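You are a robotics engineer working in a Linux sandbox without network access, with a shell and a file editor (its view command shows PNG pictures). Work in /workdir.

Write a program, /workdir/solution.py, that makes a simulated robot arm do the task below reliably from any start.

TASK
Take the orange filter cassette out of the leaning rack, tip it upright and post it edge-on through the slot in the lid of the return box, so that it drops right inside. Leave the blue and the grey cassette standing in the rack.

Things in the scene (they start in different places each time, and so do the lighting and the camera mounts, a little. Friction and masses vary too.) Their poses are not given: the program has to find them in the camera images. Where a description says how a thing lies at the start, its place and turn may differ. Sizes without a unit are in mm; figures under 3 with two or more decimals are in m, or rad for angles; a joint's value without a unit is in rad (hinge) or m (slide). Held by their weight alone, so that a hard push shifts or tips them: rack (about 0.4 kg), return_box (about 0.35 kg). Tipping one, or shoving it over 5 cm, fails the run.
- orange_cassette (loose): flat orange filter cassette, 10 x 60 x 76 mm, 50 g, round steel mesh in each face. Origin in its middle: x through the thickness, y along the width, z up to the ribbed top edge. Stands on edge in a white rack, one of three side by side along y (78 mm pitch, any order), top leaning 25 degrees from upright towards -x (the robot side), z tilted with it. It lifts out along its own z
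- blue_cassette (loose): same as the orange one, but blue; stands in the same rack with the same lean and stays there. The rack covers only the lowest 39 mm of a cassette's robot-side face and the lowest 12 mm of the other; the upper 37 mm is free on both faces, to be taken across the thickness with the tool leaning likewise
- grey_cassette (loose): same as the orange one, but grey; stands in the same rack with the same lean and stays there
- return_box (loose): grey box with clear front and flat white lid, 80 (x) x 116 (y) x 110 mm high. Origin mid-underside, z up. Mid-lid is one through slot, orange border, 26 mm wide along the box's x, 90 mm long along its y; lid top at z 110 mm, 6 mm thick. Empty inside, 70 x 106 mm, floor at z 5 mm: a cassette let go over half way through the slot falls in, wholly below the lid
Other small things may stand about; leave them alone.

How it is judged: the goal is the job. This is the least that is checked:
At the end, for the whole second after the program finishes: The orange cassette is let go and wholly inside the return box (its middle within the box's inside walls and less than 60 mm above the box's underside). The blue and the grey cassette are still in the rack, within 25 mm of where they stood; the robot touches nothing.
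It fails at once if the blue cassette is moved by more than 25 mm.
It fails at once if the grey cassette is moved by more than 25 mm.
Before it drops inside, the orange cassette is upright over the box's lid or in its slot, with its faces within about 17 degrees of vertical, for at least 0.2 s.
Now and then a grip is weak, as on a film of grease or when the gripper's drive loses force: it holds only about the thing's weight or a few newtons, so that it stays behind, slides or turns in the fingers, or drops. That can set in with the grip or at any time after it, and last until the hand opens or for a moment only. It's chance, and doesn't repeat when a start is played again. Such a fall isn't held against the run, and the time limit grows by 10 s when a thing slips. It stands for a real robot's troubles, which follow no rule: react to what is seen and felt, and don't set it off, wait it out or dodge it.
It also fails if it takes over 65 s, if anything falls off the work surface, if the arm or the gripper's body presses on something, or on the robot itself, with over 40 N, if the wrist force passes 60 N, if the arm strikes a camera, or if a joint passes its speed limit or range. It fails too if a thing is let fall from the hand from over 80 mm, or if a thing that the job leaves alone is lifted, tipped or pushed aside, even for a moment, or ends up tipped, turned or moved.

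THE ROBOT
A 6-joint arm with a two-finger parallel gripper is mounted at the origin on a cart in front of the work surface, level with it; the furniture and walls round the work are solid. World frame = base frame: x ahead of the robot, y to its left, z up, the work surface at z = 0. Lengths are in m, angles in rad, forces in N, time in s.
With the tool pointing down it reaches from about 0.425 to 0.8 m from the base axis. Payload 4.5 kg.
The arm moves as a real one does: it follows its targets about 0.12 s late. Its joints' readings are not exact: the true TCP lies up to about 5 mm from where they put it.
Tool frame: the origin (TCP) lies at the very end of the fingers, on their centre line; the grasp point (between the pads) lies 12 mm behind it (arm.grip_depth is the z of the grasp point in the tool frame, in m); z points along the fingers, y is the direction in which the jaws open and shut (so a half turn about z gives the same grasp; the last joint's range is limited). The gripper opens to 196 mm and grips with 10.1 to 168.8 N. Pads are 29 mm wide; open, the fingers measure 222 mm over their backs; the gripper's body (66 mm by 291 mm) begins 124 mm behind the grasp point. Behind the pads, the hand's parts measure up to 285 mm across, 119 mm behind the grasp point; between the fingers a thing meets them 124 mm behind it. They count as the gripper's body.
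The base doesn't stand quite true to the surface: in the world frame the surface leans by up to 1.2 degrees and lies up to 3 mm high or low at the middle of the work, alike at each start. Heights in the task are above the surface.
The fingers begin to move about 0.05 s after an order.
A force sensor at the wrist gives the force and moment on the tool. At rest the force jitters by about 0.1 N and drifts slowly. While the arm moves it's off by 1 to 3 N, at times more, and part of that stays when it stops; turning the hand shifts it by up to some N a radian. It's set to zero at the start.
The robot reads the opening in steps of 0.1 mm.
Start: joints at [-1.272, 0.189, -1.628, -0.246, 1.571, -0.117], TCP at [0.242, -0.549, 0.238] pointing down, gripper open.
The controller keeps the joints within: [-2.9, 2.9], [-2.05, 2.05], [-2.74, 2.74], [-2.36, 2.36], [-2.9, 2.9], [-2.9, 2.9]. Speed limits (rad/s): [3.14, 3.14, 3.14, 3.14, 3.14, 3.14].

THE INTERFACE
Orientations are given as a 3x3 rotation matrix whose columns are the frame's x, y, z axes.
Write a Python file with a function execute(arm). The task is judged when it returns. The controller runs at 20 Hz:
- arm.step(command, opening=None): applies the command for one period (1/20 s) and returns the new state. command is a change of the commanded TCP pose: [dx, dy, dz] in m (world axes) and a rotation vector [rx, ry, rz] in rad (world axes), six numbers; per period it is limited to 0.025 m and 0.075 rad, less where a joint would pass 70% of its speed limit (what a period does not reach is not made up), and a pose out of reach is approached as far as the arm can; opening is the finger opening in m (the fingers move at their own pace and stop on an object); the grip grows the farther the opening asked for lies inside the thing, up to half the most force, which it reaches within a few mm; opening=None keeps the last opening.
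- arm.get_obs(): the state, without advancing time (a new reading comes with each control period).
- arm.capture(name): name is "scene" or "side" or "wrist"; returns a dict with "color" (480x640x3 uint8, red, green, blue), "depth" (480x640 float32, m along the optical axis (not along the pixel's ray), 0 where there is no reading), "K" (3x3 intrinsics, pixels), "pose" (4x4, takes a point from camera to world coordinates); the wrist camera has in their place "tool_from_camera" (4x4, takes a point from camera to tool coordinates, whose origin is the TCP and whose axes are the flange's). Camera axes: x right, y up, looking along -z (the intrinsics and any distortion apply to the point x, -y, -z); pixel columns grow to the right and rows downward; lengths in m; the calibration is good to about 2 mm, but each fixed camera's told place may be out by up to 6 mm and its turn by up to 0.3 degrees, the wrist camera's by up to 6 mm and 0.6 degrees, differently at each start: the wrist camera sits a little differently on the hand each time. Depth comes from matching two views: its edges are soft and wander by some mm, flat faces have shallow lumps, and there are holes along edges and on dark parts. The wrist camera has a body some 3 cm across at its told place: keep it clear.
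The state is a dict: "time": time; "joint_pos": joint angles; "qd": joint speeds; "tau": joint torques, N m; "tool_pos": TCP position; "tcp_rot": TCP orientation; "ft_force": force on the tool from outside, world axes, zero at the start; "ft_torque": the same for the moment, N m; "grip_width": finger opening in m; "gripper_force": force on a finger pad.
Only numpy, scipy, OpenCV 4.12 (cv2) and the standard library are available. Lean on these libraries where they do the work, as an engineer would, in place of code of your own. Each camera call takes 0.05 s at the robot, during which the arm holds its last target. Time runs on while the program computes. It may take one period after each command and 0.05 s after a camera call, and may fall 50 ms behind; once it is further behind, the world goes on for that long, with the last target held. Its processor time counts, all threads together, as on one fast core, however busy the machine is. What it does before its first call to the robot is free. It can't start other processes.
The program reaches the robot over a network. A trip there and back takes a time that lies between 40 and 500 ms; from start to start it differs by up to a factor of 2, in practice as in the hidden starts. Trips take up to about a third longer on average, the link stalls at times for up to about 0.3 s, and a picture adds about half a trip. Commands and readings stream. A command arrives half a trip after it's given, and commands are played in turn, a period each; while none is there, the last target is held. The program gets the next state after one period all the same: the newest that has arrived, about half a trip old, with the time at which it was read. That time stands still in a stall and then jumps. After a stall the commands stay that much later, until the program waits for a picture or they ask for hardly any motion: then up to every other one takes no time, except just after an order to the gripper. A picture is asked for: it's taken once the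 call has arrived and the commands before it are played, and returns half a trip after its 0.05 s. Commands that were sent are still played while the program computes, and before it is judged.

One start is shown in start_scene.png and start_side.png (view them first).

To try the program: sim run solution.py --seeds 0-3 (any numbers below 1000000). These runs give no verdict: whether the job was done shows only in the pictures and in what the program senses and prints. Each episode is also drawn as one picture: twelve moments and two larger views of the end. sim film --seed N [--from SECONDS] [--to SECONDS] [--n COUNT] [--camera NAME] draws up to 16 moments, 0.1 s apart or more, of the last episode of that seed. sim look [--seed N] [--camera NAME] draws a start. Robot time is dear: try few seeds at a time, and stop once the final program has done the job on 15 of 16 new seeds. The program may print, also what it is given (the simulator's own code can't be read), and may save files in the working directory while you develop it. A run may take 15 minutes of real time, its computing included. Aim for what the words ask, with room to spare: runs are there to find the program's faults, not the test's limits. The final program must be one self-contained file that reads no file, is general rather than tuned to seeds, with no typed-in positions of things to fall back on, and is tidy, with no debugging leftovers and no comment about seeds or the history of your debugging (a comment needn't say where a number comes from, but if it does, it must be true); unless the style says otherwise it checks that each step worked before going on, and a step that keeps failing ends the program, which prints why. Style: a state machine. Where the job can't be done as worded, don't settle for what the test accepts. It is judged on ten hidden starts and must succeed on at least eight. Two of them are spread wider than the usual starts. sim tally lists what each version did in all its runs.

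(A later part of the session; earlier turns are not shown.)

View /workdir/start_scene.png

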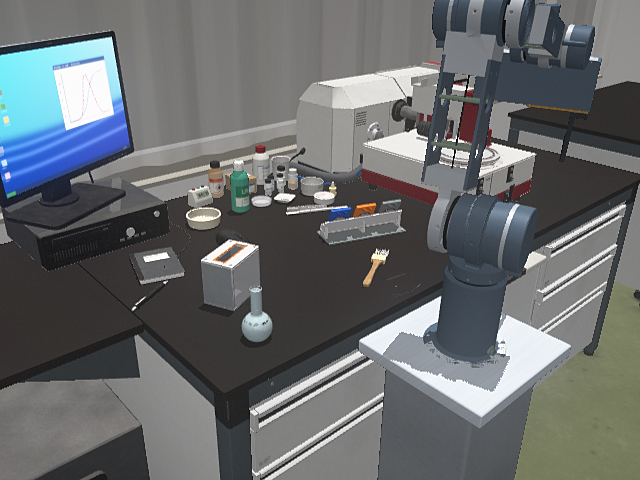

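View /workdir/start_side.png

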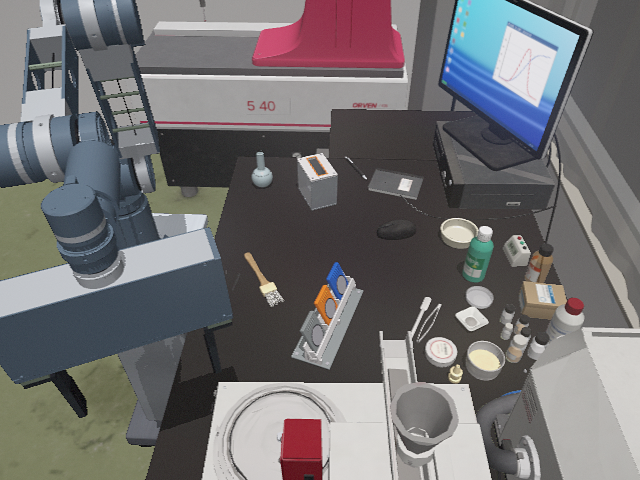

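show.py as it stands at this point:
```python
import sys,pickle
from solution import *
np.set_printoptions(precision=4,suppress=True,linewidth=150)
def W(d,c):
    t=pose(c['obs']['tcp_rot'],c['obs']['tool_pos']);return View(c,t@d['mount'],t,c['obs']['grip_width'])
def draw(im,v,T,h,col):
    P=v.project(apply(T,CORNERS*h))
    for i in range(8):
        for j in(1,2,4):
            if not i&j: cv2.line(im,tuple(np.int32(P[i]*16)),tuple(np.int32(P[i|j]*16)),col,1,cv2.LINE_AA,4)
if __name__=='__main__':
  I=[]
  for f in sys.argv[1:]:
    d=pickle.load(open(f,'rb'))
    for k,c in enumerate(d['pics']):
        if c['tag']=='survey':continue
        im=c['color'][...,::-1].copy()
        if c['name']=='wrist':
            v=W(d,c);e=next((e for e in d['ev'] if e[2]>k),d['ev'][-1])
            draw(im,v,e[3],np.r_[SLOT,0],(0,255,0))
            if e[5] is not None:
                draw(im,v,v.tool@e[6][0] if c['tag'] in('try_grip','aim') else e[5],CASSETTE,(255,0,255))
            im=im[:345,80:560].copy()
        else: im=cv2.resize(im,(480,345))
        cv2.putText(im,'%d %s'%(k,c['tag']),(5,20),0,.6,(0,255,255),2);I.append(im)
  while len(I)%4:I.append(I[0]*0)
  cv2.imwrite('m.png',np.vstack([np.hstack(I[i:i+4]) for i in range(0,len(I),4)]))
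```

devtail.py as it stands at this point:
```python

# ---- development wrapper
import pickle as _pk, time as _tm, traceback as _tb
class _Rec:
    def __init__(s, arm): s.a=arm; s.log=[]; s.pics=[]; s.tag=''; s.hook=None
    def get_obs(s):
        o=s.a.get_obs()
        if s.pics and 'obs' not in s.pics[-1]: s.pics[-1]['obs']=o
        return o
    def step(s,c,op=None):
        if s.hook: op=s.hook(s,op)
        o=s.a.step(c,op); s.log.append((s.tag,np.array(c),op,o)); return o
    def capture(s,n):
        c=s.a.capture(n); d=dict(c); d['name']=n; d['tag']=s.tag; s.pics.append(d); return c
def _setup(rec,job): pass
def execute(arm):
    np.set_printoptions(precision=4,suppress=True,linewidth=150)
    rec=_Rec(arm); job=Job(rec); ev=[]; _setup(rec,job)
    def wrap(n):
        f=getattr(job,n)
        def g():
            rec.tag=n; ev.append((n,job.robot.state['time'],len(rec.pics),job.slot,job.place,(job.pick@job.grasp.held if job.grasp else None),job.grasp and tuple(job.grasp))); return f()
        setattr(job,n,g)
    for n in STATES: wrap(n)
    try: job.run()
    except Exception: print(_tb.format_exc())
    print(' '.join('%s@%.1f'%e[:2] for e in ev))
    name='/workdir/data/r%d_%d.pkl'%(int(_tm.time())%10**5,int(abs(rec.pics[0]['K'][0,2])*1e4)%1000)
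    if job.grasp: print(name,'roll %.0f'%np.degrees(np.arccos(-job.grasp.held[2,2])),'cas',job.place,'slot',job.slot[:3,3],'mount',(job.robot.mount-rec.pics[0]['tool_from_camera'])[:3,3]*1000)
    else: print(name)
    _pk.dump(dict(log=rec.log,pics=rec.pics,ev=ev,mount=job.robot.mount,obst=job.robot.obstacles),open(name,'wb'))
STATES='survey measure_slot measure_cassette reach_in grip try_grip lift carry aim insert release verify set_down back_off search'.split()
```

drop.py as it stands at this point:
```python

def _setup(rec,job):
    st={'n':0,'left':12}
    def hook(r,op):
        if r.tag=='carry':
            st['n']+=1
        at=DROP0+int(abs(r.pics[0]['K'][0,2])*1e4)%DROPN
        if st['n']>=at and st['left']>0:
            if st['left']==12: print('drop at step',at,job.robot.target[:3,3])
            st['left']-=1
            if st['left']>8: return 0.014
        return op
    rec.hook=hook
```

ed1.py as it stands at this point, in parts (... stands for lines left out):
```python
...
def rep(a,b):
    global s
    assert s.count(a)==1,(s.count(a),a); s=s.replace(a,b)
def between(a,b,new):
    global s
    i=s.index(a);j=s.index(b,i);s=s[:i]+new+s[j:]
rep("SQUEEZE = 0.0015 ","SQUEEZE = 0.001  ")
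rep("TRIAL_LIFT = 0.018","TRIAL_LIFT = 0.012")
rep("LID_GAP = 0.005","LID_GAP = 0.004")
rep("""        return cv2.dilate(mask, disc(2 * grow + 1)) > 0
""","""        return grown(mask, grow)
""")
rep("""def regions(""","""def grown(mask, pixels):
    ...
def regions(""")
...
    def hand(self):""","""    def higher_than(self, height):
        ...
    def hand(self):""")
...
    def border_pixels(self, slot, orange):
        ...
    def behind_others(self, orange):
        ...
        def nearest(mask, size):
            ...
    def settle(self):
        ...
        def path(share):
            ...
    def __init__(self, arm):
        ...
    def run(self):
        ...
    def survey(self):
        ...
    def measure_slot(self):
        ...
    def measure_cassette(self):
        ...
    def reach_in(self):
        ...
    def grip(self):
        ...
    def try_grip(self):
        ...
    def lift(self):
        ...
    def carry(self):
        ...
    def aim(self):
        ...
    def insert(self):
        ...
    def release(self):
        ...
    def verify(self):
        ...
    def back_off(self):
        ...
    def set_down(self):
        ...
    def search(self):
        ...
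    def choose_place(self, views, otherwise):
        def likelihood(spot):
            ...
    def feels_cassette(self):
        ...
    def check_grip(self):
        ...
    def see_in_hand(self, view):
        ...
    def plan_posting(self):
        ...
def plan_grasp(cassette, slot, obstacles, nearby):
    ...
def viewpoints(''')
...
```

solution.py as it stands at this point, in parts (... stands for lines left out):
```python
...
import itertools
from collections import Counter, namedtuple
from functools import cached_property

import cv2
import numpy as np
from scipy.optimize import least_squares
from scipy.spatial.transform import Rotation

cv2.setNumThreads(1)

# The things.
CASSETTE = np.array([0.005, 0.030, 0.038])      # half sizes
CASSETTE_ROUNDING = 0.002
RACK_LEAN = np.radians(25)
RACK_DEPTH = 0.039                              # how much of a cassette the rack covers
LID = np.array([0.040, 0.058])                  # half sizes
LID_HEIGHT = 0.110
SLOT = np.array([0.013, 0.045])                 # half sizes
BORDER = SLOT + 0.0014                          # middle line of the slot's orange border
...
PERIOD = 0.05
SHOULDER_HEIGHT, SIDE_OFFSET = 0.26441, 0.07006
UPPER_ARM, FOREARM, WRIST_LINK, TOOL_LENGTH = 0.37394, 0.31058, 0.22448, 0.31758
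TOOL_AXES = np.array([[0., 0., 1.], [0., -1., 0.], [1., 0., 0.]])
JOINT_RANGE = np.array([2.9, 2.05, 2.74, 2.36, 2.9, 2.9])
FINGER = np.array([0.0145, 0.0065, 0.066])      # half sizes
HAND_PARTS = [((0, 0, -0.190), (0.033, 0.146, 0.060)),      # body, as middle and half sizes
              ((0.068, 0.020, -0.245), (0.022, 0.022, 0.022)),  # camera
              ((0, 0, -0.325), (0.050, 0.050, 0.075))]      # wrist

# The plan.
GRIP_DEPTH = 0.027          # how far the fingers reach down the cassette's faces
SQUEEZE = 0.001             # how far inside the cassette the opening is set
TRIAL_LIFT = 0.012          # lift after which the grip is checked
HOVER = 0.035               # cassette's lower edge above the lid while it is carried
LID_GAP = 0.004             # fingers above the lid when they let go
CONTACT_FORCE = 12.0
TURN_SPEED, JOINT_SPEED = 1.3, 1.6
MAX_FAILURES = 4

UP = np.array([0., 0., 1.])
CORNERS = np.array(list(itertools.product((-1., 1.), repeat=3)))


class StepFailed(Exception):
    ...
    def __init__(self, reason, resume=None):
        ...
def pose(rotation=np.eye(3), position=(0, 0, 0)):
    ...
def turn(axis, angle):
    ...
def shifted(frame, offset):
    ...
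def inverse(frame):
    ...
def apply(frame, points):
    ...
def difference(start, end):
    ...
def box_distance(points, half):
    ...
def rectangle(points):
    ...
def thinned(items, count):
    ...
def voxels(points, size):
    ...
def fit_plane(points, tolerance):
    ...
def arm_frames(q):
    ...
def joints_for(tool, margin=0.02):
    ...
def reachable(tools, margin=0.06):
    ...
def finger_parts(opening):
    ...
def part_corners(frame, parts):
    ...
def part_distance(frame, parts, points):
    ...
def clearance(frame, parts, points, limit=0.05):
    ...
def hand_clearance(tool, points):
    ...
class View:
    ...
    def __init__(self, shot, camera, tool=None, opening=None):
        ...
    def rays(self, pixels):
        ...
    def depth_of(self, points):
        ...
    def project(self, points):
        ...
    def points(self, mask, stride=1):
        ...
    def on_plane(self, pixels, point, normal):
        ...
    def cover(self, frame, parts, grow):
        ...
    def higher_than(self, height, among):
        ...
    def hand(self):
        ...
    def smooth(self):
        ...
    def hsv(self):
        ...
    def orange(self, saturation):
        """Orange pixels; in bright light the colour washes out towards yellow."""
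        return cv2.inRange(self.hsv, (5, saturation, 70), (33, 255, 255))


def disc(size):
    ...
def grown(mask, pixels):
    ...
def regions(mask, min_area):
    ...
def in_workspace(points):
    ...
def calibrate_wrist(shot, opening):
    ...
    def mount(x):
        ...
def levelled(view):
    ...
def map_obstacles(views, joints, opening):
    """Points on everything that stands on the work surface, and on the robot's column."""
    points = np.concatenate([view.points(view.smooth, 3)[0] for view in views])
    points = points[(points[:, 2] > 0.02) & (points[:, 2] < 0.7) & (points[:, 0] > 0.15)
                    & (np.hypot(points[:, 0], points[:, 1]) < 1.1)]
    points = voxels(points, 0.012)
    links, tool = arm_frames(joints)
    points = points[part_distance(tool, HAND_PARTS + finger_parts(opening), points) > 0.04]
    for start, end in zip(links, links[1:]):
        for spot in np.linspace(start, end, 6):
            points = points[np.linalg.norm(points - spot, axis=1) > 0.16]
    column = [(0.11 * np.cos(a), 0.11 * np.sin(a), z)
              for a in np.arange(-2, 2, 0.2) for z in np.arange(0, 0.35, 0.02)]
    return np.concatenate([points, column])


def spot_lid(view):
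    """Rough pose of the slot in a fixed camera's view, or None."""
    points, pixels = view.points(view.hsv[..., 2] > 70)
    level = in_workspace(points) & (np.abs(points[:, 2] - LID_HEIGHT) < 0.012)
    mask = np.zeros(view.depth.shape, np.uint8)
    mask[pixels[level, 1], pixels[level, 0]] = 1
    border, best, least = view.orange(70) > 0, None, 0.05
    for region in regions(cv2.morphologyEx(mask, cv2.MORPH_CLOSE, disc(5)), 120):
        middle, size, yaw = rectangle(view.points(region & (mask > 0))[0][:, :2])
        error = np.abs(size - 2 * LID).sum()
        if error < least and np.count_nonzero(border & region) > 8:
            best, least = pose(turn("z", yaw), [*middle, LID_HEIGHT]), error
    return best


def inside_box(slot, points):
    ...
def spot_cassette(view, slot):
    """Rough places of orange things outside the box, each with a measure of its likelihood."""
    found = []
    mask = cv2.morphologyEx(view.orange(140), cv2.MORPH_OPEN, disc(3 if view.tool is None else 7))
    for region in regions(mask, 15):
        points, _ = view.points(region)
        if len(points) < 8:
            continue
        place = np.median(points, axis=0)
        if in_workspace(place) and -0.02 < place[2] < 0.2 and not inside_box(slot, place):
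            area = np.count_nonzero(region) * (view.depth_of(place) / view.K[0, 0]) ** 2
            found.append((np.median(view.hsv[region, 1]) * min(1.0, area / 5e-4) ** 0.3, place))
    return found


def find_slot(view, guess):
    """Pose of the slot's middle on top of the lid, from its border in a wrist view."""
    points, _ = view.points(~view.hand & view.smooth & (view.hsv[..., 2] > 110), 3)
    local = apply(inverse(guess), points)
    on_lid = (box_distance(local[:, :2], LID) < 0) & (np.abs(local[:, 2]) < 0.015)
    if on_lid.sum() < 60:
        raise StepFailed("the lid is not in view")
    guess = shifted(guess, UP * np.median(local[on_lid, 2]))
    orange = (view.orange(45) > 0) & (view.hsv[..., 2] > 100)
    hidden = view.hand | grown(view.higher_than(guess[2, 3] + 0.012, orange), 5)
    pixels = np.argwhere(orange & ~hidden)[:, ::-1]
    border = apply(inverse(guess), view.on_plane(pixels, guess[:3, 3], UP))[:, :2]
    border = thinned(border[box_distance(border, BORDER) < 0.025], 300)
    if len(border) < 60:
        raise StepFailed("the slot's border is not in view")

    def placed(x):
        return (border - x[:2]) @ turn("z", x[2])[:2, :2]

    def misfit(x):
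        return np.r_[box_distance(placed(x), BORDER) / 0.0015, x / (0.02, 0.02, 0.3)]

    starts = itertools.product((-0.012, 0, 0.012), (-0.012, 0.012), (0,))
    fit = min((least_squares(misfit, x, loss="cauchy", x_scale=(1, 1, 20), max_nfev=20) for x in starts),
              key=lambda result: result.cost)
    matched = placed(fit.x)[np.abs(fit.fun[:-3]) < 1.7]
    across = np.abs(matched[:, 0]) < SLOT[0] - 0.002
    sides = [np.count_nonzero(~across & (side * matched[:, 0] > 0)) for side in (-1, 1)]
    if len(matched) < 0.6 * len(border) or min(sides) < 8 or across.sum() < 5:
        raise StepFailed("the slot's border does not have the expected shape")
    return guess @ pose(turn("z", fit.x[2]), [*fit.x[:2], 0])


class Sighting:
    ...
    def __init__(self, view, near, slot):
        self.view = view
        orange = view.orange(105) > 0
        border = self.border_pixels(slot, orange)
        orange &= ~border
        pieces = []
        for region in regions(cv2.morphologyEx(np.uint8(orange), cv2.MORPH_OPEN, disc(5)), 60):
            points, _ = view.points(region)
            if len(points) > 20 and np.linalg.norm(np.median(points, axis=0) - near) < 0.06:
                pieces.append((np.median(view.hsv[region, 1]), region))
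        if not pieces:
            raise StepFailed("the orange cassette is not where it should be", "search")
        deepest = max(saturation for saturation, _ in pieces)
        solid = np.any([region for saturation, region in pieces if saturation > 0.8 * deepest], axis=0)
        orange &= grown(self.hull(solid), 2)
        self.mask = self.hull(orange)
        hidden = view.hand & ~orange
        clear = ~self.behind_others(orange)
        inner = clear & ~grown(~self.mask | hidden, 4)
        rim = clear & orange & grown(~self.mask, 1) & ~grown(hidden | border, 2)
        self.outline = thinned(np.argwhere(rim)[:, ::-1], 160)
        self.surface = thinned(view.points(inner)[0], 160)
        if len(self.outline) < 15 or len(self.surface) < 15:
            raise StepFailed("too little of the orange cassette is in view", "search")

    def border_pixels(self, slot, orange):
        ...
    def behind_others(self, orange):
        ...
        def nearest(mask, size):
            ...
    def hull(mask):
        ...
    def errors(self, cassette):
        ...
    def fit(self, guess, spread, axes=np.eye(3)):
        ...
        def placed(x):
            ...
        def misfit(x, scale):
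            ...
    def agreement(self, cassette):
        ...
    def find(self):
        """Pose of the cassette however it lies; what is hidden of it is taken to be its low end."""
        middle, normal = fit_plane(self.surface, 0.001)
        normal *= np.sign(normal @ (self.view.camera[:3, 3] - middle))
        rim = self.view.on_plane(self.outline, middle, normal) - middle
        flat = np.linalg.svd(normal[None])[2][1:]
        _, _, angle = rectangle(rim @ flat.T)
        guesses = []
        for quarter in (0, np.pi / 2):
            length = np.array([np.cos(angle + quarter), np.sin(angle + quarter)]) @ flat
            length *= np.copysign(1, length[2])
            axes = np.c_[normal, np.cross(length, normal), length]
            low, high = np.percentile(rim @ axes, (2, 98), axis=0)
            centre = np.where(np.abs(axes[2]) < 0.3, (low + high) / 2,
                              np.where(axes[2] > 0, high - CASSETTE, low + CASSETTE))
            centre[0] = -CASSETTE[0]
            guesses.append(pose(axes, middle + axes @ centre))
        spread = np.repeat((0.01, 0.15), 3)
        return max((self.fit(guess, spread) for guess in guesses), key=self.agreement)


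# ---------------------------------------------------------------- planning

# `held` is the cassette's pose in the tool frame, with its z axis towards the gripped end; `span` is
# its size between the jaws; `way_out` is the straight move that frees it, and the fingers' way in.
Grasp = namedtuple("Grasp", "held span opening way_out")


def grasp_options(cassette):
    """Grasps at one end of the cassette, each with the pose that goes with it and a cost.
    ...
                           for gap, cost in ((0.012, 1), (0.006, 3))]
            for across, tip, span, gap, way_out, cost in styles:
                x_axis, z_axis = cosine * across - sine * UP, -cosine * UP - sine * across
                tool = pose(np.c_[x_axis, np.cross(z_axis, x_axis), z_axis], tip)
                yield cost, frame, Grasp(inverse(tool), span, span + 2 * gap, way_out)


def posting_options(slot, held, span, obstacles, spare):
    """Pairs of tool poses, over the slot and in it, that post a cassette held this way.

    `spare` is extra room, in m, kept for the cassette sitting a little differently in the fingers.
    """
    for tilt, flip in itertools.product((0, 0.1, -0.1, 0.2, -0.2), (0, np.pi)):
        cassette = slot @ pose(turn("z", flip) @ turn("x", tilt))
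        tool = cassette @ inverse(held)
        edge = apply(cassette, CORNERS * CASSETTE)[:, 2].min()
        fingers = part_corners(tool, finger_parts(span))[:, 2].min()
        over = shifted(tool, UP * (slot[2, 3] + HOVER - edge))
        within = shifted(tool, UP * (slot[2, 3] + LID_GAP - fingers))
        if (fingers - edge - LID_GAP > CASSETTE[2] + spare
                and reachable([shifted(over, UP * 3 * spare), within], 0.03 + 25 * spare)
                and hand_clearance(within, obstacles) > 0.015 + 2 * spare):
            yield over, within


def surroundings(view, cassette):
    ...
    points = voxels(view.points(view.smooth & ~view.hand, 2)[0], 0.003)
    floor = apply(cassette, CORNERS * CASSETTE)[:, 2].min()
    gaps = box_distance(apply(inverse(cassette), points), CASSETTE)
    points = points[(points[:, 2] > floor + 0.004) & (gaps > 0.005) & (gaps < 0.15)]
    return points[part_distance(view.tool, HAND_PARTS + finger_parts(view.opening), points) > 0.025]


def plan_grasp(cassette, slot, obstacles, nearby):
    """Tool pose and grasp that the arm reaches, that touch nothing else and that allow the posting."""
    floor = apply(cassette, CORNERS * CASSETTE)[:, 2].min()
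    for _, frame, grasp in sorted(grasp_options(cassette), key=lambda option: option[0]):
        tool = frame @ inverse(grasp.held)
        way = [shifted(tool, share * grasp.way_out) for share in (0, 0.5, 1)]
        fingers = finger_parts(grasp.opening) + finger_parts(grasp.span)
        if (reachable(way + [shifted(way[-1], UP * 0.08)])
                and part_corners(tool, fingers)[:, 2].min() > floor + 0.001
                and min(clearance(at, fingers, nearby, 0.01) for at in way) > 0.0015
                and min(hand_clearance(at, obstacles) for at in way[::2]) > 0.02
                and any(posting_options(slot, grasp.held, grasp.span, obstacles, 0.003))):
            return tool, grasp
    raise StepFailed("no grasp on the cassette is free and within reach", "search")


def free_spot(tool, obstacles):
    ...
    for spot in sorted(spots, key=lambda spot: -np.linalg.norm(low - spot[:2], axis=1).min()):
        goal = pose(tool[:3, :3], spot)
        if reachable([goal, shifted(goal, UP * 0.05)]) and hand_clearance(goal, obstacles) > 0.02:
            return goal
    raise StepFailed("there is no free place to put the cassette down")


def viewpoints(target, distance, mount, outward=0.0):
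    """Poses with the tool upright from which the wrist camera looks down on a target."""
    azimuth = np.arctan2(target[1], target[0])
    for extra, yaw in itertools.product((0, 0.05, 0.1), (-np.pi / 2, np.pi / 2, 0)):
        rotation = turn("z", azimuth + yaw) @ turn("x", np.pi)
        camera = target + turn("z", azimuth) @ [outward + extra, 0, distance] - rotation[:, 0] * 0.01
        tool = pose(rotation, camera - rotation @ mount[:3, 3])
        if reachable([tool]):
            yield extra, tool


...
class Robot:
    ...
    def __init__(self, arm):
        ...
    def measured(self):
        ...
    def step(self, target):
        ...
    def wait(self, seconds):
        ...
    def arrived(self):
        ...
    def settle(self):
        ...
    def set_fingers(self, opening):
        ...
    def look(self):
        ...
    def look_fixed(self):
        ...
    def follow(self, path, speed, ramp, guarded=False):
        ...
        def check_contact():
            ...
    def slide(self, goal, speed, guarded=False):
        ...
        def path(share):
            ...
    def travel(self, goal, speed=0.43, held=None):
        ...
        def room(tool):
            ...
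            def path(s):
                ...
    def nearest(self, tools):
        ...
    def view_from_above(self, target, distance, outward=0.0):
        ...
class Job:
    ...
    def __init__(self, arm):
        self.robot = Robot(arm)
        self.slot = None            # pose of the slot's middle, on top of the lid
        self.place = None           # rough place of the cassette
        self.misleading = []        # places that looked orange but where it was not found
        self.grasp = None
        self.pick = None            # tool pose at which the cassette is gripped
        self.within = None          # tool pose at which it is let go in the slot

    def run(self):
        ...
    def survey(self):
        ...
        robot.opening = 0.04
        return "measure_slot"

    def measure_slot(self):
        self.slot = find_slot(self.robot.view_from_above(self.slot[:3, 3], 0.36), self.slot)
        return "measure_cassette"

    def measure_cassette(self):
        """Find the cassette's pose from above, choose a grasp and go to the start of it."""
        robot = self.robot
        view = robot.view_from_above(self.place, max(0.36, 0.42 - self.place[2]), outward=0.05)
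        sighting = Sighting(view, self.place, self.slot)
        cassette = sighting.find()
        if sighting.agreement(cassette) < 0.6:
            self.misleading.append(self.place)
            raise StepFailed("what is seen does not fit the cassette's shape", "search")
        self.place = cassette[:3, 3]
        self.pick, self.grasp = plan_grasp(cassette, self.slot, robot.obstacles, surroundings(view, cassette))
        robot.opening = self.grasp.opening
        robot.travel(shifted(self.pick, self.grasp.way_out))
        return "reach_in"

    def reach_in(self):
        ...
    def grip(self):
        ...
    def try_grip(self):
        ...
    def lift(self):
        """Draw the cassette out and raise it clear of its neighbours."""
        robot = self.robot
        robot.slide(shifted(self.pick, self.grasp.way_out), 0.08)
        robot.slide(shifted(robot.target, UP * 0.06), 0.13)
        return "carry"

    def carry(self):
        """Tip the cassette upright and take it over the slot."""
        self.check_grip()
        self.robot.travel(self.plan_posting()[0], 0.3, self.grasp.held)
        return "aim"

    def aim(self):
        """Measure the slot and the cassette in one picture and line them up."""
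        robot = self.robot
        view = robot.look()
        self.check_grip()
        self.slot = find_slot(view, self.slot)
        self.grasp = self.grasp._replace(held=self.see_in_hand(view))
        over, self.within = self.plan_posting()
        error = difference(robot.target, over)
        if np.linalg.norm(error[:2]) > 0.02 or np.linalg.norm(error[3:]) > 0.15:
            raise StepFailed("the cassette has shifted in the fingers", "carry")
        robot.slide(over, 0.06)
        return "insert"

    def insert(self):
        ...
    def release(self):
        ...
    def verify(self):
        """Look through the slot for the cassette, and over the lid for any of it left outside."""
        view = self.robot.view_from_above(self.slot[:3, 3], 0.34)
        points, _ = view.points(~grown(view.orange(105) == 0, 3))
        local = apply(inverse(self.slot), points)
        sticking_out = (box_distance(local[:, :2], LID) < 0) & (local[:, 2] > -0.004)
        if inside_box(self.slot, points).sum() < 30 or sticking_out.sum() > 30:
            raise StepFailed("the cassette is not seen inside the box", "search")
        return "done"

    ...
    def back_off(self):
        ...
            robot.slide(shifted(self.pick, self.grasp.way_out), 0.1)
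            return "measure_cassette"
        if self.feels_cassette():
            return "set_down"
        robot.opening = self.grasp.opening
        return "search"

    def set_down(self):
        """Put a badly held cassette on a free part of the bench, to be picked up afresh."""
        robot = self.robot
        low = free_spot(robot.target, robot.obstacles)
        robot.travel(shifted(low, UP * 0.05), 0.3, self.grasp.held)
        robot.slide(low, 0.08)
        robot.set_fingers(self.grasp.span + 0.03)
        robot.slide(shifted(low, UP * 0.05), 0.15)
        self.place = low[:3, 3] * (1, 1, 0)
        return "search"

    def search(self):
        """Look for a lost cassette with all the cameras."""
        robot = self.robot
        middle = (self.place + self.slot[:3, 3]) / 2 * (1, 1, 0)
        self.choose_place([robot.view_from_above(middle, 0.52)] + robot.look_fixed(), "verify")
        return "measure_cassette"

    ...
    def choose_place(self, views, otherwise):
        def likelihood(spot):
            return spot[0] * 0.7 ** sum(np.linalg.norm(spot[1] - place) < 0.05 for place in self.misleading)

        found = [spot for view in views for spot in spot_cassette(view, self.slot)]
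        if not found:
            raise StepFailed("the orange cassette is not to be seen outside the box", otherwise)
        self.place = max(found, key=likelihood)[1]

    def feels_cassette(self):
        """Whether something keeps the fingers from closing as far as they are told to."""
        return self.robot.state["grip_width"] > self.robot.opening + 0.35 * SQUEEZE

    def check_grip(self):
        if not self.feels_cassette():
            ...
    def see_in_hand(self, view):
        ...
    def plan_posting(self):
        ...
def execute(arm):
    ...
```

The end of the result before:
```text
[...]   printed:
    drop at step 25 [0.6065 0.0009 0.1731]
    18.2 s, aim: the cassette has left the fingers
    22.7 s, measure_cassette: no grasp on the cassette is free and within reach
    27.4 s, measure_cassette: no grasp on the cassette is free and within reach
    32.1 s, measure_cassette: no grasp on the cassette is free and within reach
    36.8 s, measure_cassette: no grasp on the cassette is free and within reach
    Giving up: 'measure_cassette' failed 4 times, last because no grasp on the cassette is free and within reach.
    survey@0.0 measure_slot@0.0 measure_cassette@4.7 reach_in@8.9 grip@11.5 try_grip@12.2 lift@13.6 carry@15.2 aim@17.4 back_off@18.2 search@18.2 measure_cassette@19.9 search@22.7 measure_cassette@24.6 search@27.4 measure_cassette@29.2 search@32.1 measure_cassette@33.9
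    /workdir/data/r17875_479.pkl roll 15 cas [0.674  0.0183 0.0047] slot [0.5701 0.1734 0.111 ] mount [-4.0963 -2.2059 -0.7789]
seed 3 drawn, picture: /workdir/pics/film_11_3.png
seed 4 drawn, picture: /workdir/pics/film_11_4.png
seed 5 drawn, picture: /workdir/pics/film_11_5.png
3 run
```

```bash
cd /workdir; sed -i "s|int(abs(rec.pics\[0\]\['K'\]\[0,2\])\*1e4)%1000|int(rec.pics[0]['color'].sum())%1000|" devtail.py; sed -i "s|int(abs(r.pics\[0\]\['K'\]\[0,2\])\*1e4)|int(r.pics[0]['color'][::40,::40].sum())|" drop.py; python3 show.py data/r17875_479.pkl
```

View /workdir/m.png

View /workdir/pics/film_11_5.png

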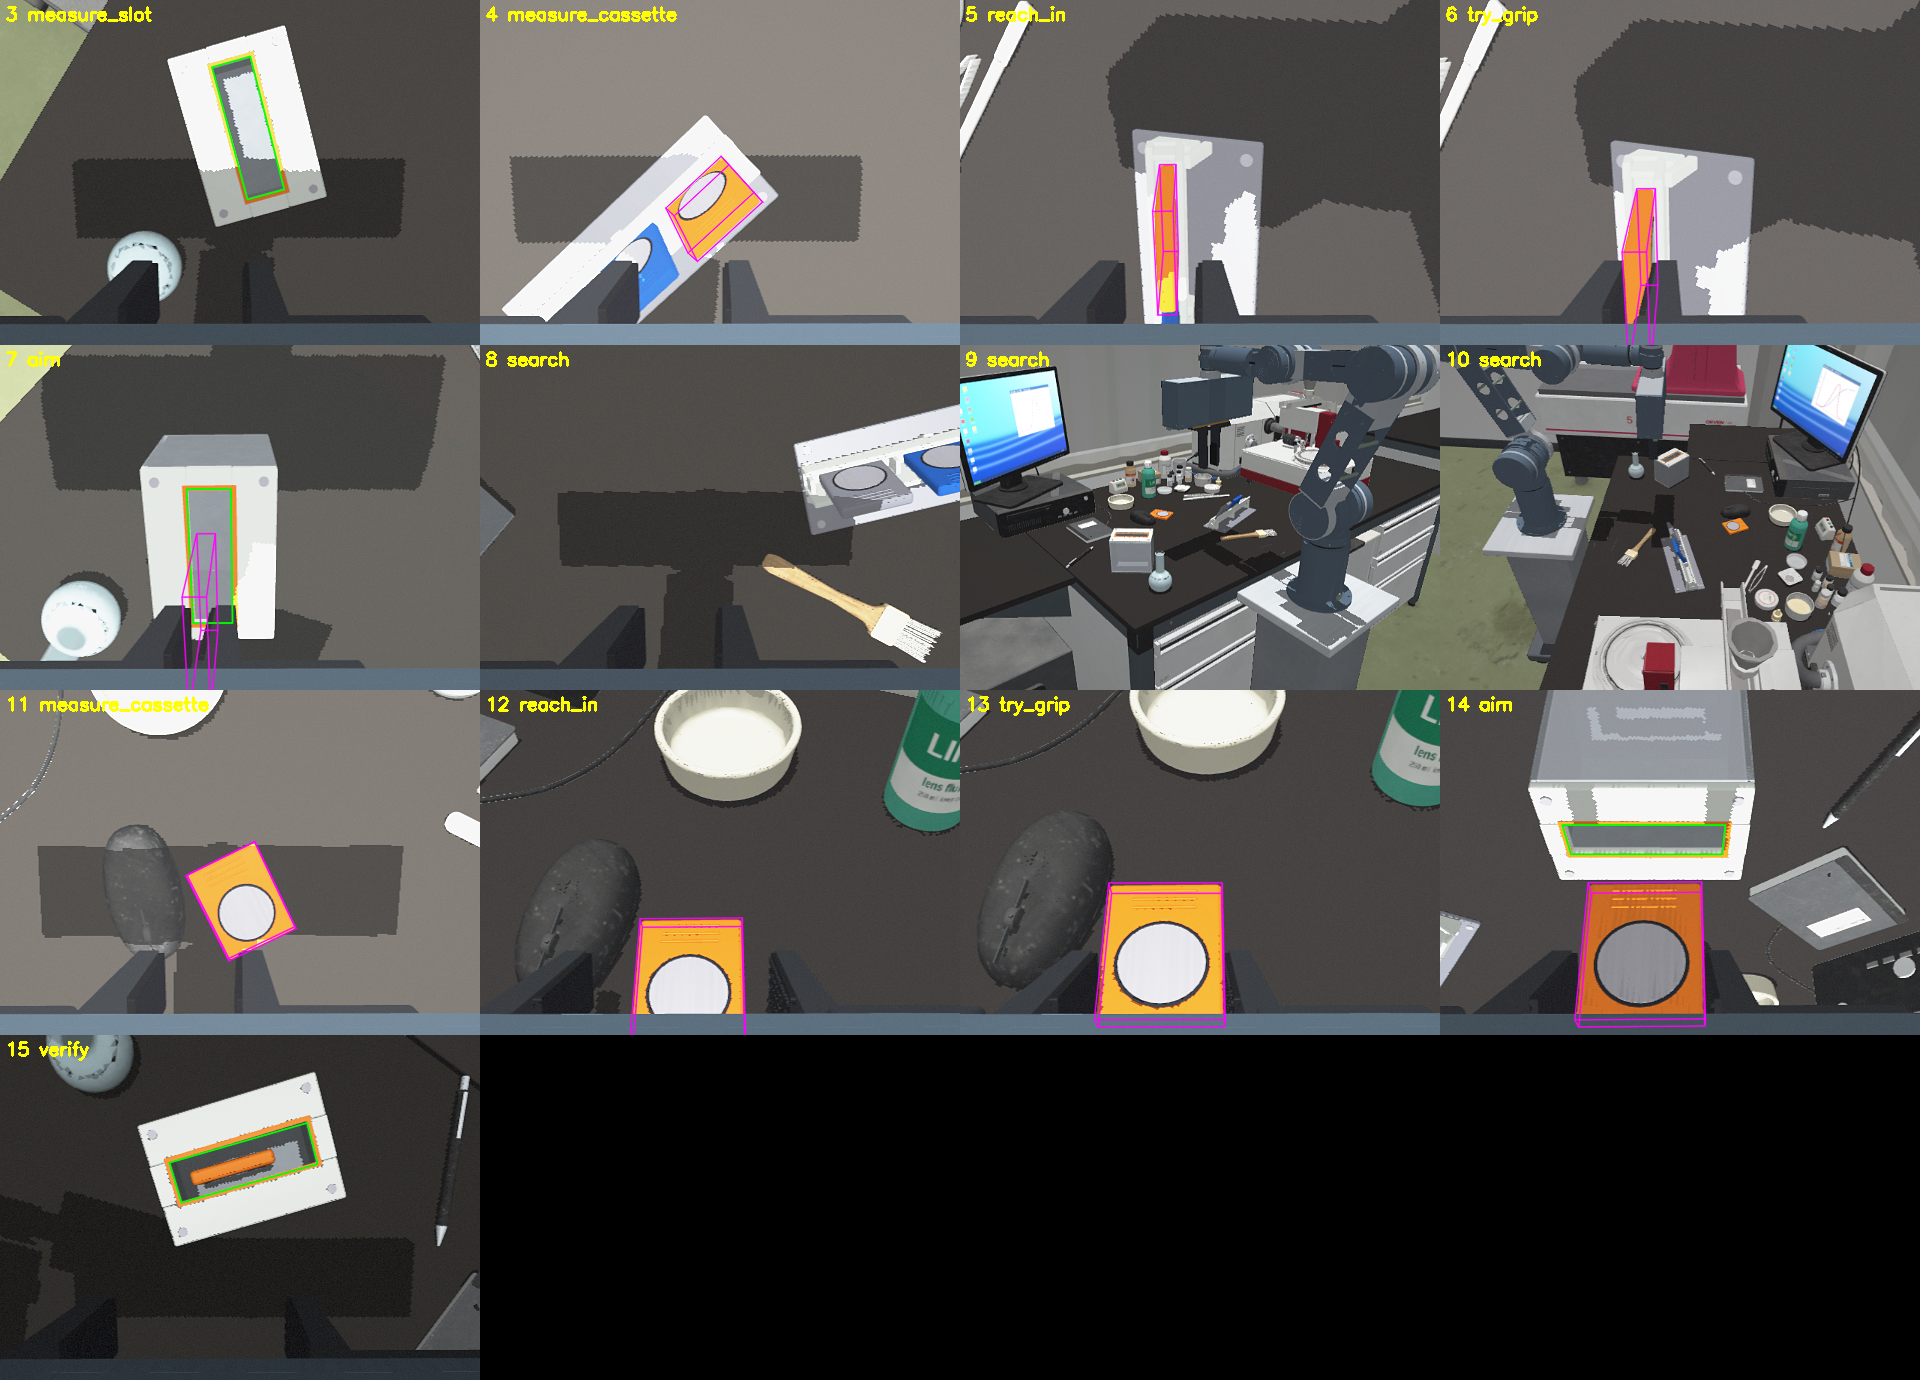

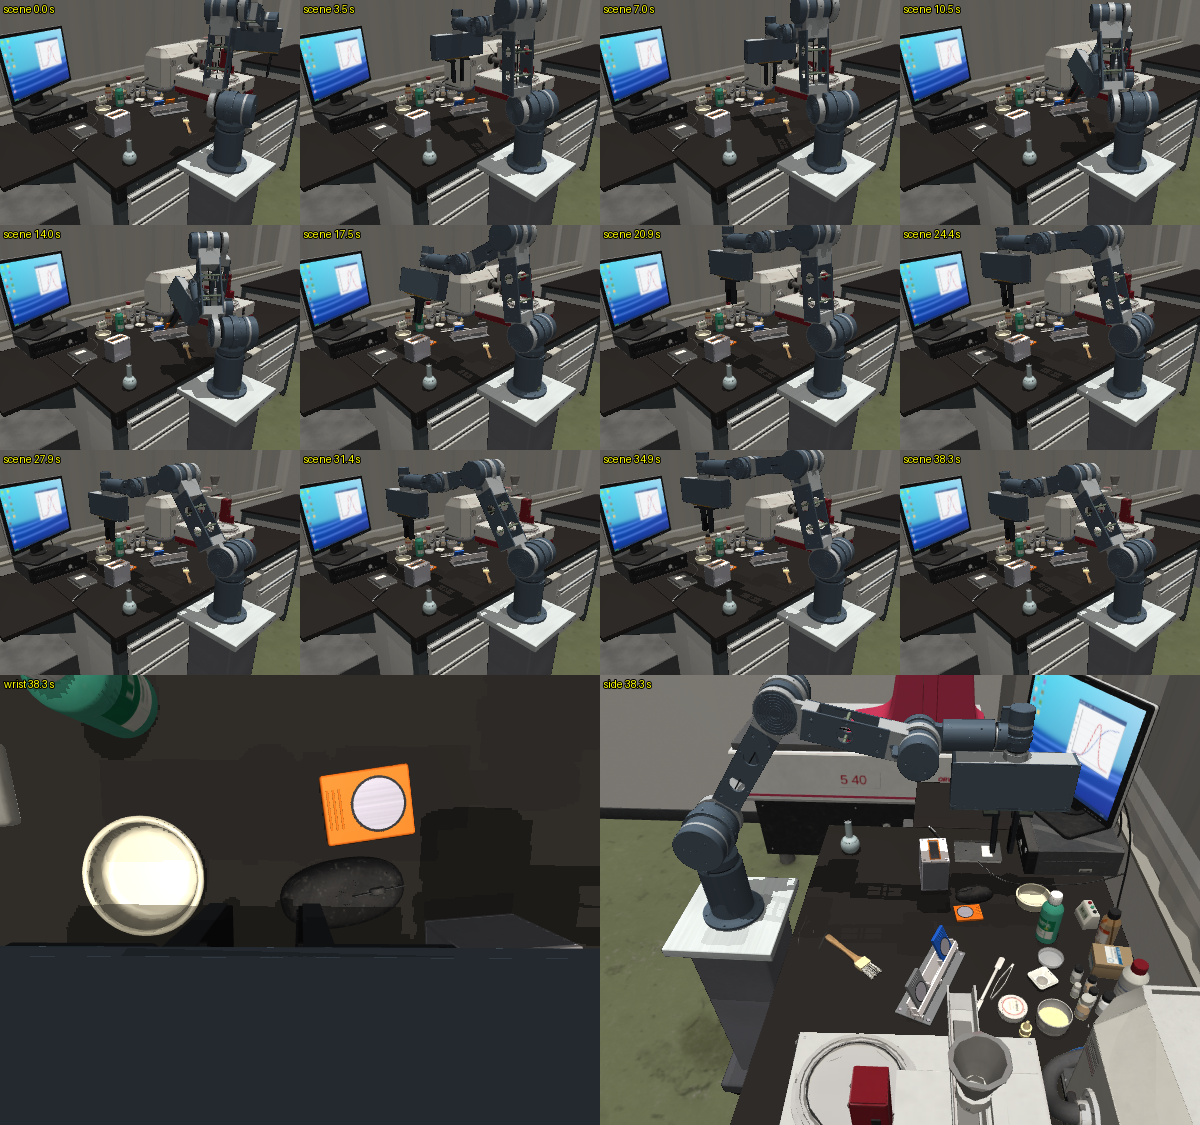

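```bash
cd /workdir; cat > ed2.py <<'E'
exec(open('ed1.py').read().split('rep("SQUEEZE')[0])
rep('''        return cv2.inRange(self.hsv, (5, saturation, 70), (33, 255, 255))
''','''        vivid = cv2.subtract(self.color[..., 0], self.color[..., 2]) > 50
        return vivid & (cv2.inRange(self.hsv, (5, saturation, 0), (33, 255, 255)) > 0)
''')
rep("view.orange(70) > 0,","view.orange(50),")
rep("cv2.morphologyEx(view.orange(140),","cv2.morphologyEx(np.uint8(view.orange(140)),")
rep("(view.orange(45) > 0) & (view.hsv[..., 2] > 100)","view.orange(50)")
rep("view.orange(105) > 0","view.orange(105)")
rep("~grown(view.orange(105) == 0, 3)","~grown(~view.orange(105), 3)")
rep("(points[:, 2] > 0.02) & (points[:, 2] < 0.7)","(points[:, 2] > 0.008) & (points[:, 2] < 0.7)")
rep("""        self.surface = thinned(view.points(inner)[0], 160)
""","""        self.surface = thinned(view.points(inner)[0], 160)
        self.mesh = np.argwhere(inner & ~orange)[:, ::-1]
""")
rep("""        return max((self.fit(guess, spread) for guess in guesses), key=self.agreement)
""","""        cassette = max((self.fit(guess, spread) for guess in guesses), key=self.agreement)
        if len(self.mesh) > 50:     # the mesh is off-centre, away from the ribbed top edge
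            mesh = self.view.on_plane(self.mesh, middle, normal).mean(axis=0)
            if apply(inverse(cassette), mesh)[2] > 0.004:
                return cassette @ pose(turn("x", np.pi))
        return cassette
""")
between("# `held` is the cassette's pose","def posting_options",'''# `held` is the cassette's pose in the tool frame and `span` its size between the jaws; `way_out` is the
# straight move that frees it, and the fingers' way in; `by_top` tells that its ribbed end is gripped.
Grasp = namedtuple("Grasp", "held span opening way_out by_top")


def grasp_options(cassette):
    """All grasps worth trying, each with a cost.

    A grasp comes from one end of the cassette, with the hand rolled about the jaw axis. The roll lets
    the arm reach a rack near its base, and stand up a cassette that lies flat. It always takes the
    camera towards the free end, so that it sees that end and the slot.
    """
    for quarter, side in itertools.product(range(4), (-1, 1)):
        end = pose(turn("x", quarter * np.pi / 2))      # z towards the gripped end
        axes, half = (cassette @ end)[:3, :3], np.abs(CASSETTE @ end[:3, :3])
        styles = []
        if axes[2, 2] > 0.3:                # standing: across the thickness
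            across = np.array([0., side, 0.])
            for roll in np.radians(np.arange(0, 61, 5)):
                tip = UP * (half[2] - GRIP_DEPTH + FINGER[0] * np.sin(roll)) - across * 0.008 * np.sin(roll)
                way_out = axes[:, 2] * (RACK_DEPTH + 0.006)
                styles.append((abs(roll - 0.3), roll, across, tip, 2 * half[0], way_out, quarter == 0))
        if side * axes[2, 0] > 0.6:         # lying: by its edges, the fingertips just off the ground
            across = np.array([side, 0., 0.])
            at_end = [(roll, 0.008) for roll in range(30, 61, 5)]
            anywhere = itertools.product((90, 70), (half[2] - FINGER[0], 0.008, -0.006))
            for roll, inset in [*at_end, *anywhere]:
                cost = 1 + abs(roll - 45) / 60 if roll <= 60 else 0.5 + (90 - roll) / 60 - 10 * inset
                by_top, roll = quarter == 0 and roll <= 60, np.radians(roll)
                tip = (UP * (half[2] - inset - FINGER[0] * np.sin(roll))
                       + across * (GROUND_GAP - half[0] + FINGER[0] * np.cos(roll)))
                styles.append((cost, roll, across, tip, 2 * half[1], UP * 0.035, by_top))
        for cost, roll, across, tip, span, way_out, by_top in styles:
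            x_axis = np.cos(roll) * across - np.sin(roll) * UP
            z_axis = -np.cos(roll) * UP - np.sin(roll) * across
            held = inverse(end @ pose(np.c_[x_axis, np.cross(z_axis, x_axis), z_axis], tip))
            for gap, extra in ((0.012, 0), (0.005, 2)):
                yield cost + extra, Grasp(held, span, span + 2 * gap, way_out, by_top)


''')
rep("CONTACT_FORCE = 12.0\n","GROUND_GAP = 0.0018         # fingers above what a lying cassette lies on\nCONTACT_FORCE = 12.0\n")
between("def plan_grasp","def viewpoints",'''def free_grasps(cassette, obstacles, nearby):
    """The grasps that the arm reaches without touching anything else, best first."""
    floor = apply(cassette, CORNERS * CASSETTE)[:, 2].min()
    for _, grasp in sorted(grasp_options(cassette), key=lambda option: (not option[1].by_top, option[0])):
        tool = cassette @ inverse(grasp.held)
        way = [shifted(tool, share * grasp.way_out) for share in (0, 0.5, 1)]
        fingers = finger_parts(grasp.opening) + finger_parts(grasp.span)
        if (reachable(way + [shifted(way[-1], UP * 0.07)])
                and part_corners(tool, fingers)[:, 2].min() > floor + 0.001
                and all(clearance(at, fingers, nearby, 0.01) > 0.0015 for at in way)
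                and all(hand_clearance(at, obstacles) > 0.02 for at in way[::2])):
            yield grasp


def posting_grasp(cassette, slot, obstacles, nearby):
    """The best free grasp with which the cassette can be posted upright, or None."""
    for grasp in itertools.takewhile(lambda grasp: grasp.by_top, free_grasps(cassette, obstacles, nearby)):
        if any(posting_options(slot, grasp.held, grasp.span, obstacles, 0.003)):
            return grasp
    return None


def open_spots(obstacles):
    """The most open places on the bench, at a comfortable reach."""
    spots = np.array([[radius * np.cos(azimuth), radius * np.sin(azimuth), 0]
                      for radius in np.arange(0.44, 0.66, 0.03) for azimuth in np.arange(-0.5, 0.7, 0.06)])
    room = KDTree(obstacles[obstacles[:, 2] < 0.2, :2]).query(spots[:, :2], k=3)[0][:, -1]
    return spots[np.argsort(-room)[:12]]


def laying_poses(tool, held, slot, obstacles):
    """Tool poses that lay the cassette flat on an open spot, turned so that it can be posted from there."""
    axes = (tool @ held)[:3, :3]
    normal = UP * np.sign(axes[2, 0])
    heading = np.arctan2(axes[1, 2], axes[0, 2])
    for spot, yaw in itertools.product(open_spots(obstacles), sorted(np.arange(-3, 3.1, 0.5), key=abs)):
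        length = turn("z", heading + yaw)[:, 0]
        cassette = pose(np.c_[normal, np.cross(length, normal), length], spot + UP * CASSETTE[0])
        if all(posting_grasp(cassette @ pose(turn("x", error)), slot, obstacles, np.empty((0, 3)))
               for error in (-0.15, 0.15)):
            yield shifted(cassette @ inverse(held), UP * 0.008)


''')
rep("from scipy.spatial.transform","from scipy.spatial import KDTree\nfrom scipy.spatial.transform")
rep("""        self.pick, self.grasp = plan_grasp(cassette, self.slot, robot.obstacles, surroundings(view, cassette))
""","""        nearby = surroundings(view, cassette)
        grasp = posting_grasp(cassette, self.slot, robot.obstacles, nearby)
        self.can_post = grasp is not None
        if not self.can_post:
            grasps = itertools.islice(free_grasps(cassette, robot.obstacles, nearby), 20)
            grasp = min(grasps, key=lambda grasp: grasp.by_top, default=None)
        if grasp is None:
            raise StepFailed("no grasp on the cassette is free and within reach")
        self.pick, self.grasp = cassette @ inverse(grasp.held), grasp
""")
rep("""        self.pick = None  ""","""        self.can_post = False       # whether the grasp allows posting; if not, the cassette is moved first
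        self.pick = None  """)
rep('''        return "carry"

    def carry''','''        self.check_grip()
        if self.can_post:
            return "carry"
        return "lay_down" if self.grasp.span > 2.5 * CASSETTE[0] else "set_down"

    def carry''')
rep('''        self.check_grip()
        self.robot.travel(self.plan_posting''','''        self.robot.travel(self.plan_posting''')
between("    def set_down(self)","    def search",'''    def lay_down(self):
        """Move a cassette that lay awkwardly to where it can be gripped by its top."""
        robot = self.robot
        self.put(laying_poses(robot.target, self.grasp.held, self.slot, robot.obstacles))
        return "measure_cassette"

    def set_down(self):
        """Let go of a badly held cassette just above the bench, to be picked up afresh."""
        robot = self.robot
        self.put(pose(robot.target[:3, :3], spot + UP * 0.085) for spot in open_spots(robot.obstacles))
        return "search"

''')
rep('''    def feels_cassette(self):''','''    def put(self, tools):
        """Open the fingers at the first of some tool poses that is free and within reach."""
        robot = self.robot
        for low in tools:
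            high = shifted(low, UP * 0.05)
            if reachable([low, high]) and hand_clearance(low, robot.obstacles) > 0.02:
                break
        else:
            raise StepFailed("there is no free place to put the cassette down", "set_down")
        robot.travel(high, 0.3, self.grasp.held)
        self.check_grip()
        robot.slide(low, 0.06, guarded=True)
        robot.set_fingers(self.grasp.span + 0.024)
        robot.slide(high, 0.15)
        self.place = (low @ self.grasp.held)[:3, 3] * (1, 1, 0)

    def feels_cassette(self):''')
open('solution.py','w').write(s)
E
python3 ed2.py; sed -i 's/set_down back_off/set_down lay_down back_off/' devtail.py
cat > t2.py <<'E'
from show import *
import time,glob
rng=np.random.default_rng(0)
ims=[]
for f in sorted(glob.glob('data/r*.pkl')):
    d=pickle.load(open(f,'rb'));V=[levelled(View(c,c['pose'])) for c in d['pics'][1:3]]
    L=[spot_lid(v) for v in V];o=d['log'][0][3];O=map_obstacles(V,o['joint_pos'],.196)
    S=d['ev'][-1][3]
    print(f,[None if l is None else (l[:3,3]-S[:3,3]).round(3)[:2] for l in L],[[(round(a),b.round(2)) for a,b in spot_cassette(v,S)] for v in V])
    im=np.zeros((480,320,3),np.uint8)
    for p in O[np.argsort(O[:,2])]: cv2.circle(im,(int(p[0]*300),int((.8-p[1])*300)),1,cv2.applyColorMap(np.uint8([[min(255,40+p[2]*600)]]),2)[0,0].tolist(),-1)
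    for p in open_spots(O): cv2.circle(im,(int(p[0]*300),int((.8-p[1])*300)),2,(255,255,255),-1)
    ims.append(im)
    for k,c in enumerate(d['pics']):
        if c['tag']=='measure_cassette':
            v=W(d,c);e=[e for e in d['ev'] if e[2]<=k][-1];s=Sighting(v,e[4],S);C=s.find();t=time.process_time()
            g=posting_grasp(C,S,O,surroundings(v,C));m=apply(inverse(C),v.on_plane(s.mesh,C[:3,3]+C[:3,0]*.005,C[:3,0]).mean(0))
            print('   lean %.1f agree %.2f'%(np.degrees(np.arccos(C[2,2])),s.agreement(C)),'mesh',m,g is not None,'%.2f'%(time.process_time()-t))
cv2.imwrite('m.png',np.hstack(ims[:6]))
E
python3 t2.py
```

View /workdir/m.png

```text
data/r17871_479.pkl [array([0.001, 0.005]), array([-0.004, -0.002])] [[(182, array([ 0.59, -0.07,  0.07]))], [(202, array([ 0.59, -0.09,  0.07]))]]
   lean 23.5 agree 1.00 mesh [ 0.005   0.0001 -0.0092] True 0.01
   lean 89.5 agree 0.99 mesh [ 0.005   0.0001 -0.0089] False 0.02
data/r17875_479.pkl [array([-0.003,  0.007]), array([0.002, 0.005])] [[(204, array([ 0.5 , -0.23,  0.07]))], [(213, array([ 0.52, -0.25,  0.08]))]]
   lean 24.1 agree 1.00 mesh [ 0.005   0.0001 -0.0089] True 0.01
   lean 90.2 agree 1.00 mesh [ 0.005  -0.0001 -0.0091] False 0.01
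data/r21756191.pkl [array([0.006, 0.003]), array([0.006, 0.004])] [[(206, array([ 0.44, -0.05,  0.07]))], [(215, array([ 0.44, -0.07,  0.08]))]]
   lean 23.8 agree 1.00 mesh [ 0.005  -0.     -0.0093] True 0.01
data/r21756260.pkl [array([0.001, 0.007]), array([0.003, 0.01 ])] [[(206, array([ 0.55, -0.18,  0.07]))], [(214, array([ 0.56, -0.2 ,  0.07]))]]
   lean 23.9 agree 1.00 mesh [ 0.005   0.0001 -0.0089] True 0.01
data/r21781669.pkl [array([-0.002,  0.005]), array([-0.007, -0.002])] [[(182, array([ 0.59, -0.07,  0.07]))], [(202, array([ 0.59, -0.09,  0.07]))]]
   lean 23.5 agree 1.00 mesh [ 0.005   0.0001 -0.0092] True 0.01
data/r21781794.pkl [array([0.006, 0.001]), array([0.007, 0.006])] [[(189, array([ 0.55, -0.11,  0.07]))], [(214, array([ 0.55, -0.13,  0.08]))]]
   lean 23.7 agree 0.98 mesh [ 0.005   0.0001 -0.0094] True 0.01
Traceback (most recent call last):
  File "/workdir/t2.py", line 6, in <module>
    d=pickle.load(open(f,'rb'));V=[levelled(View(c,c['pose'])) for c in d['pics'][1:3]]
_pickle.UnpicklingError: pickle exhausted before end of frame
```

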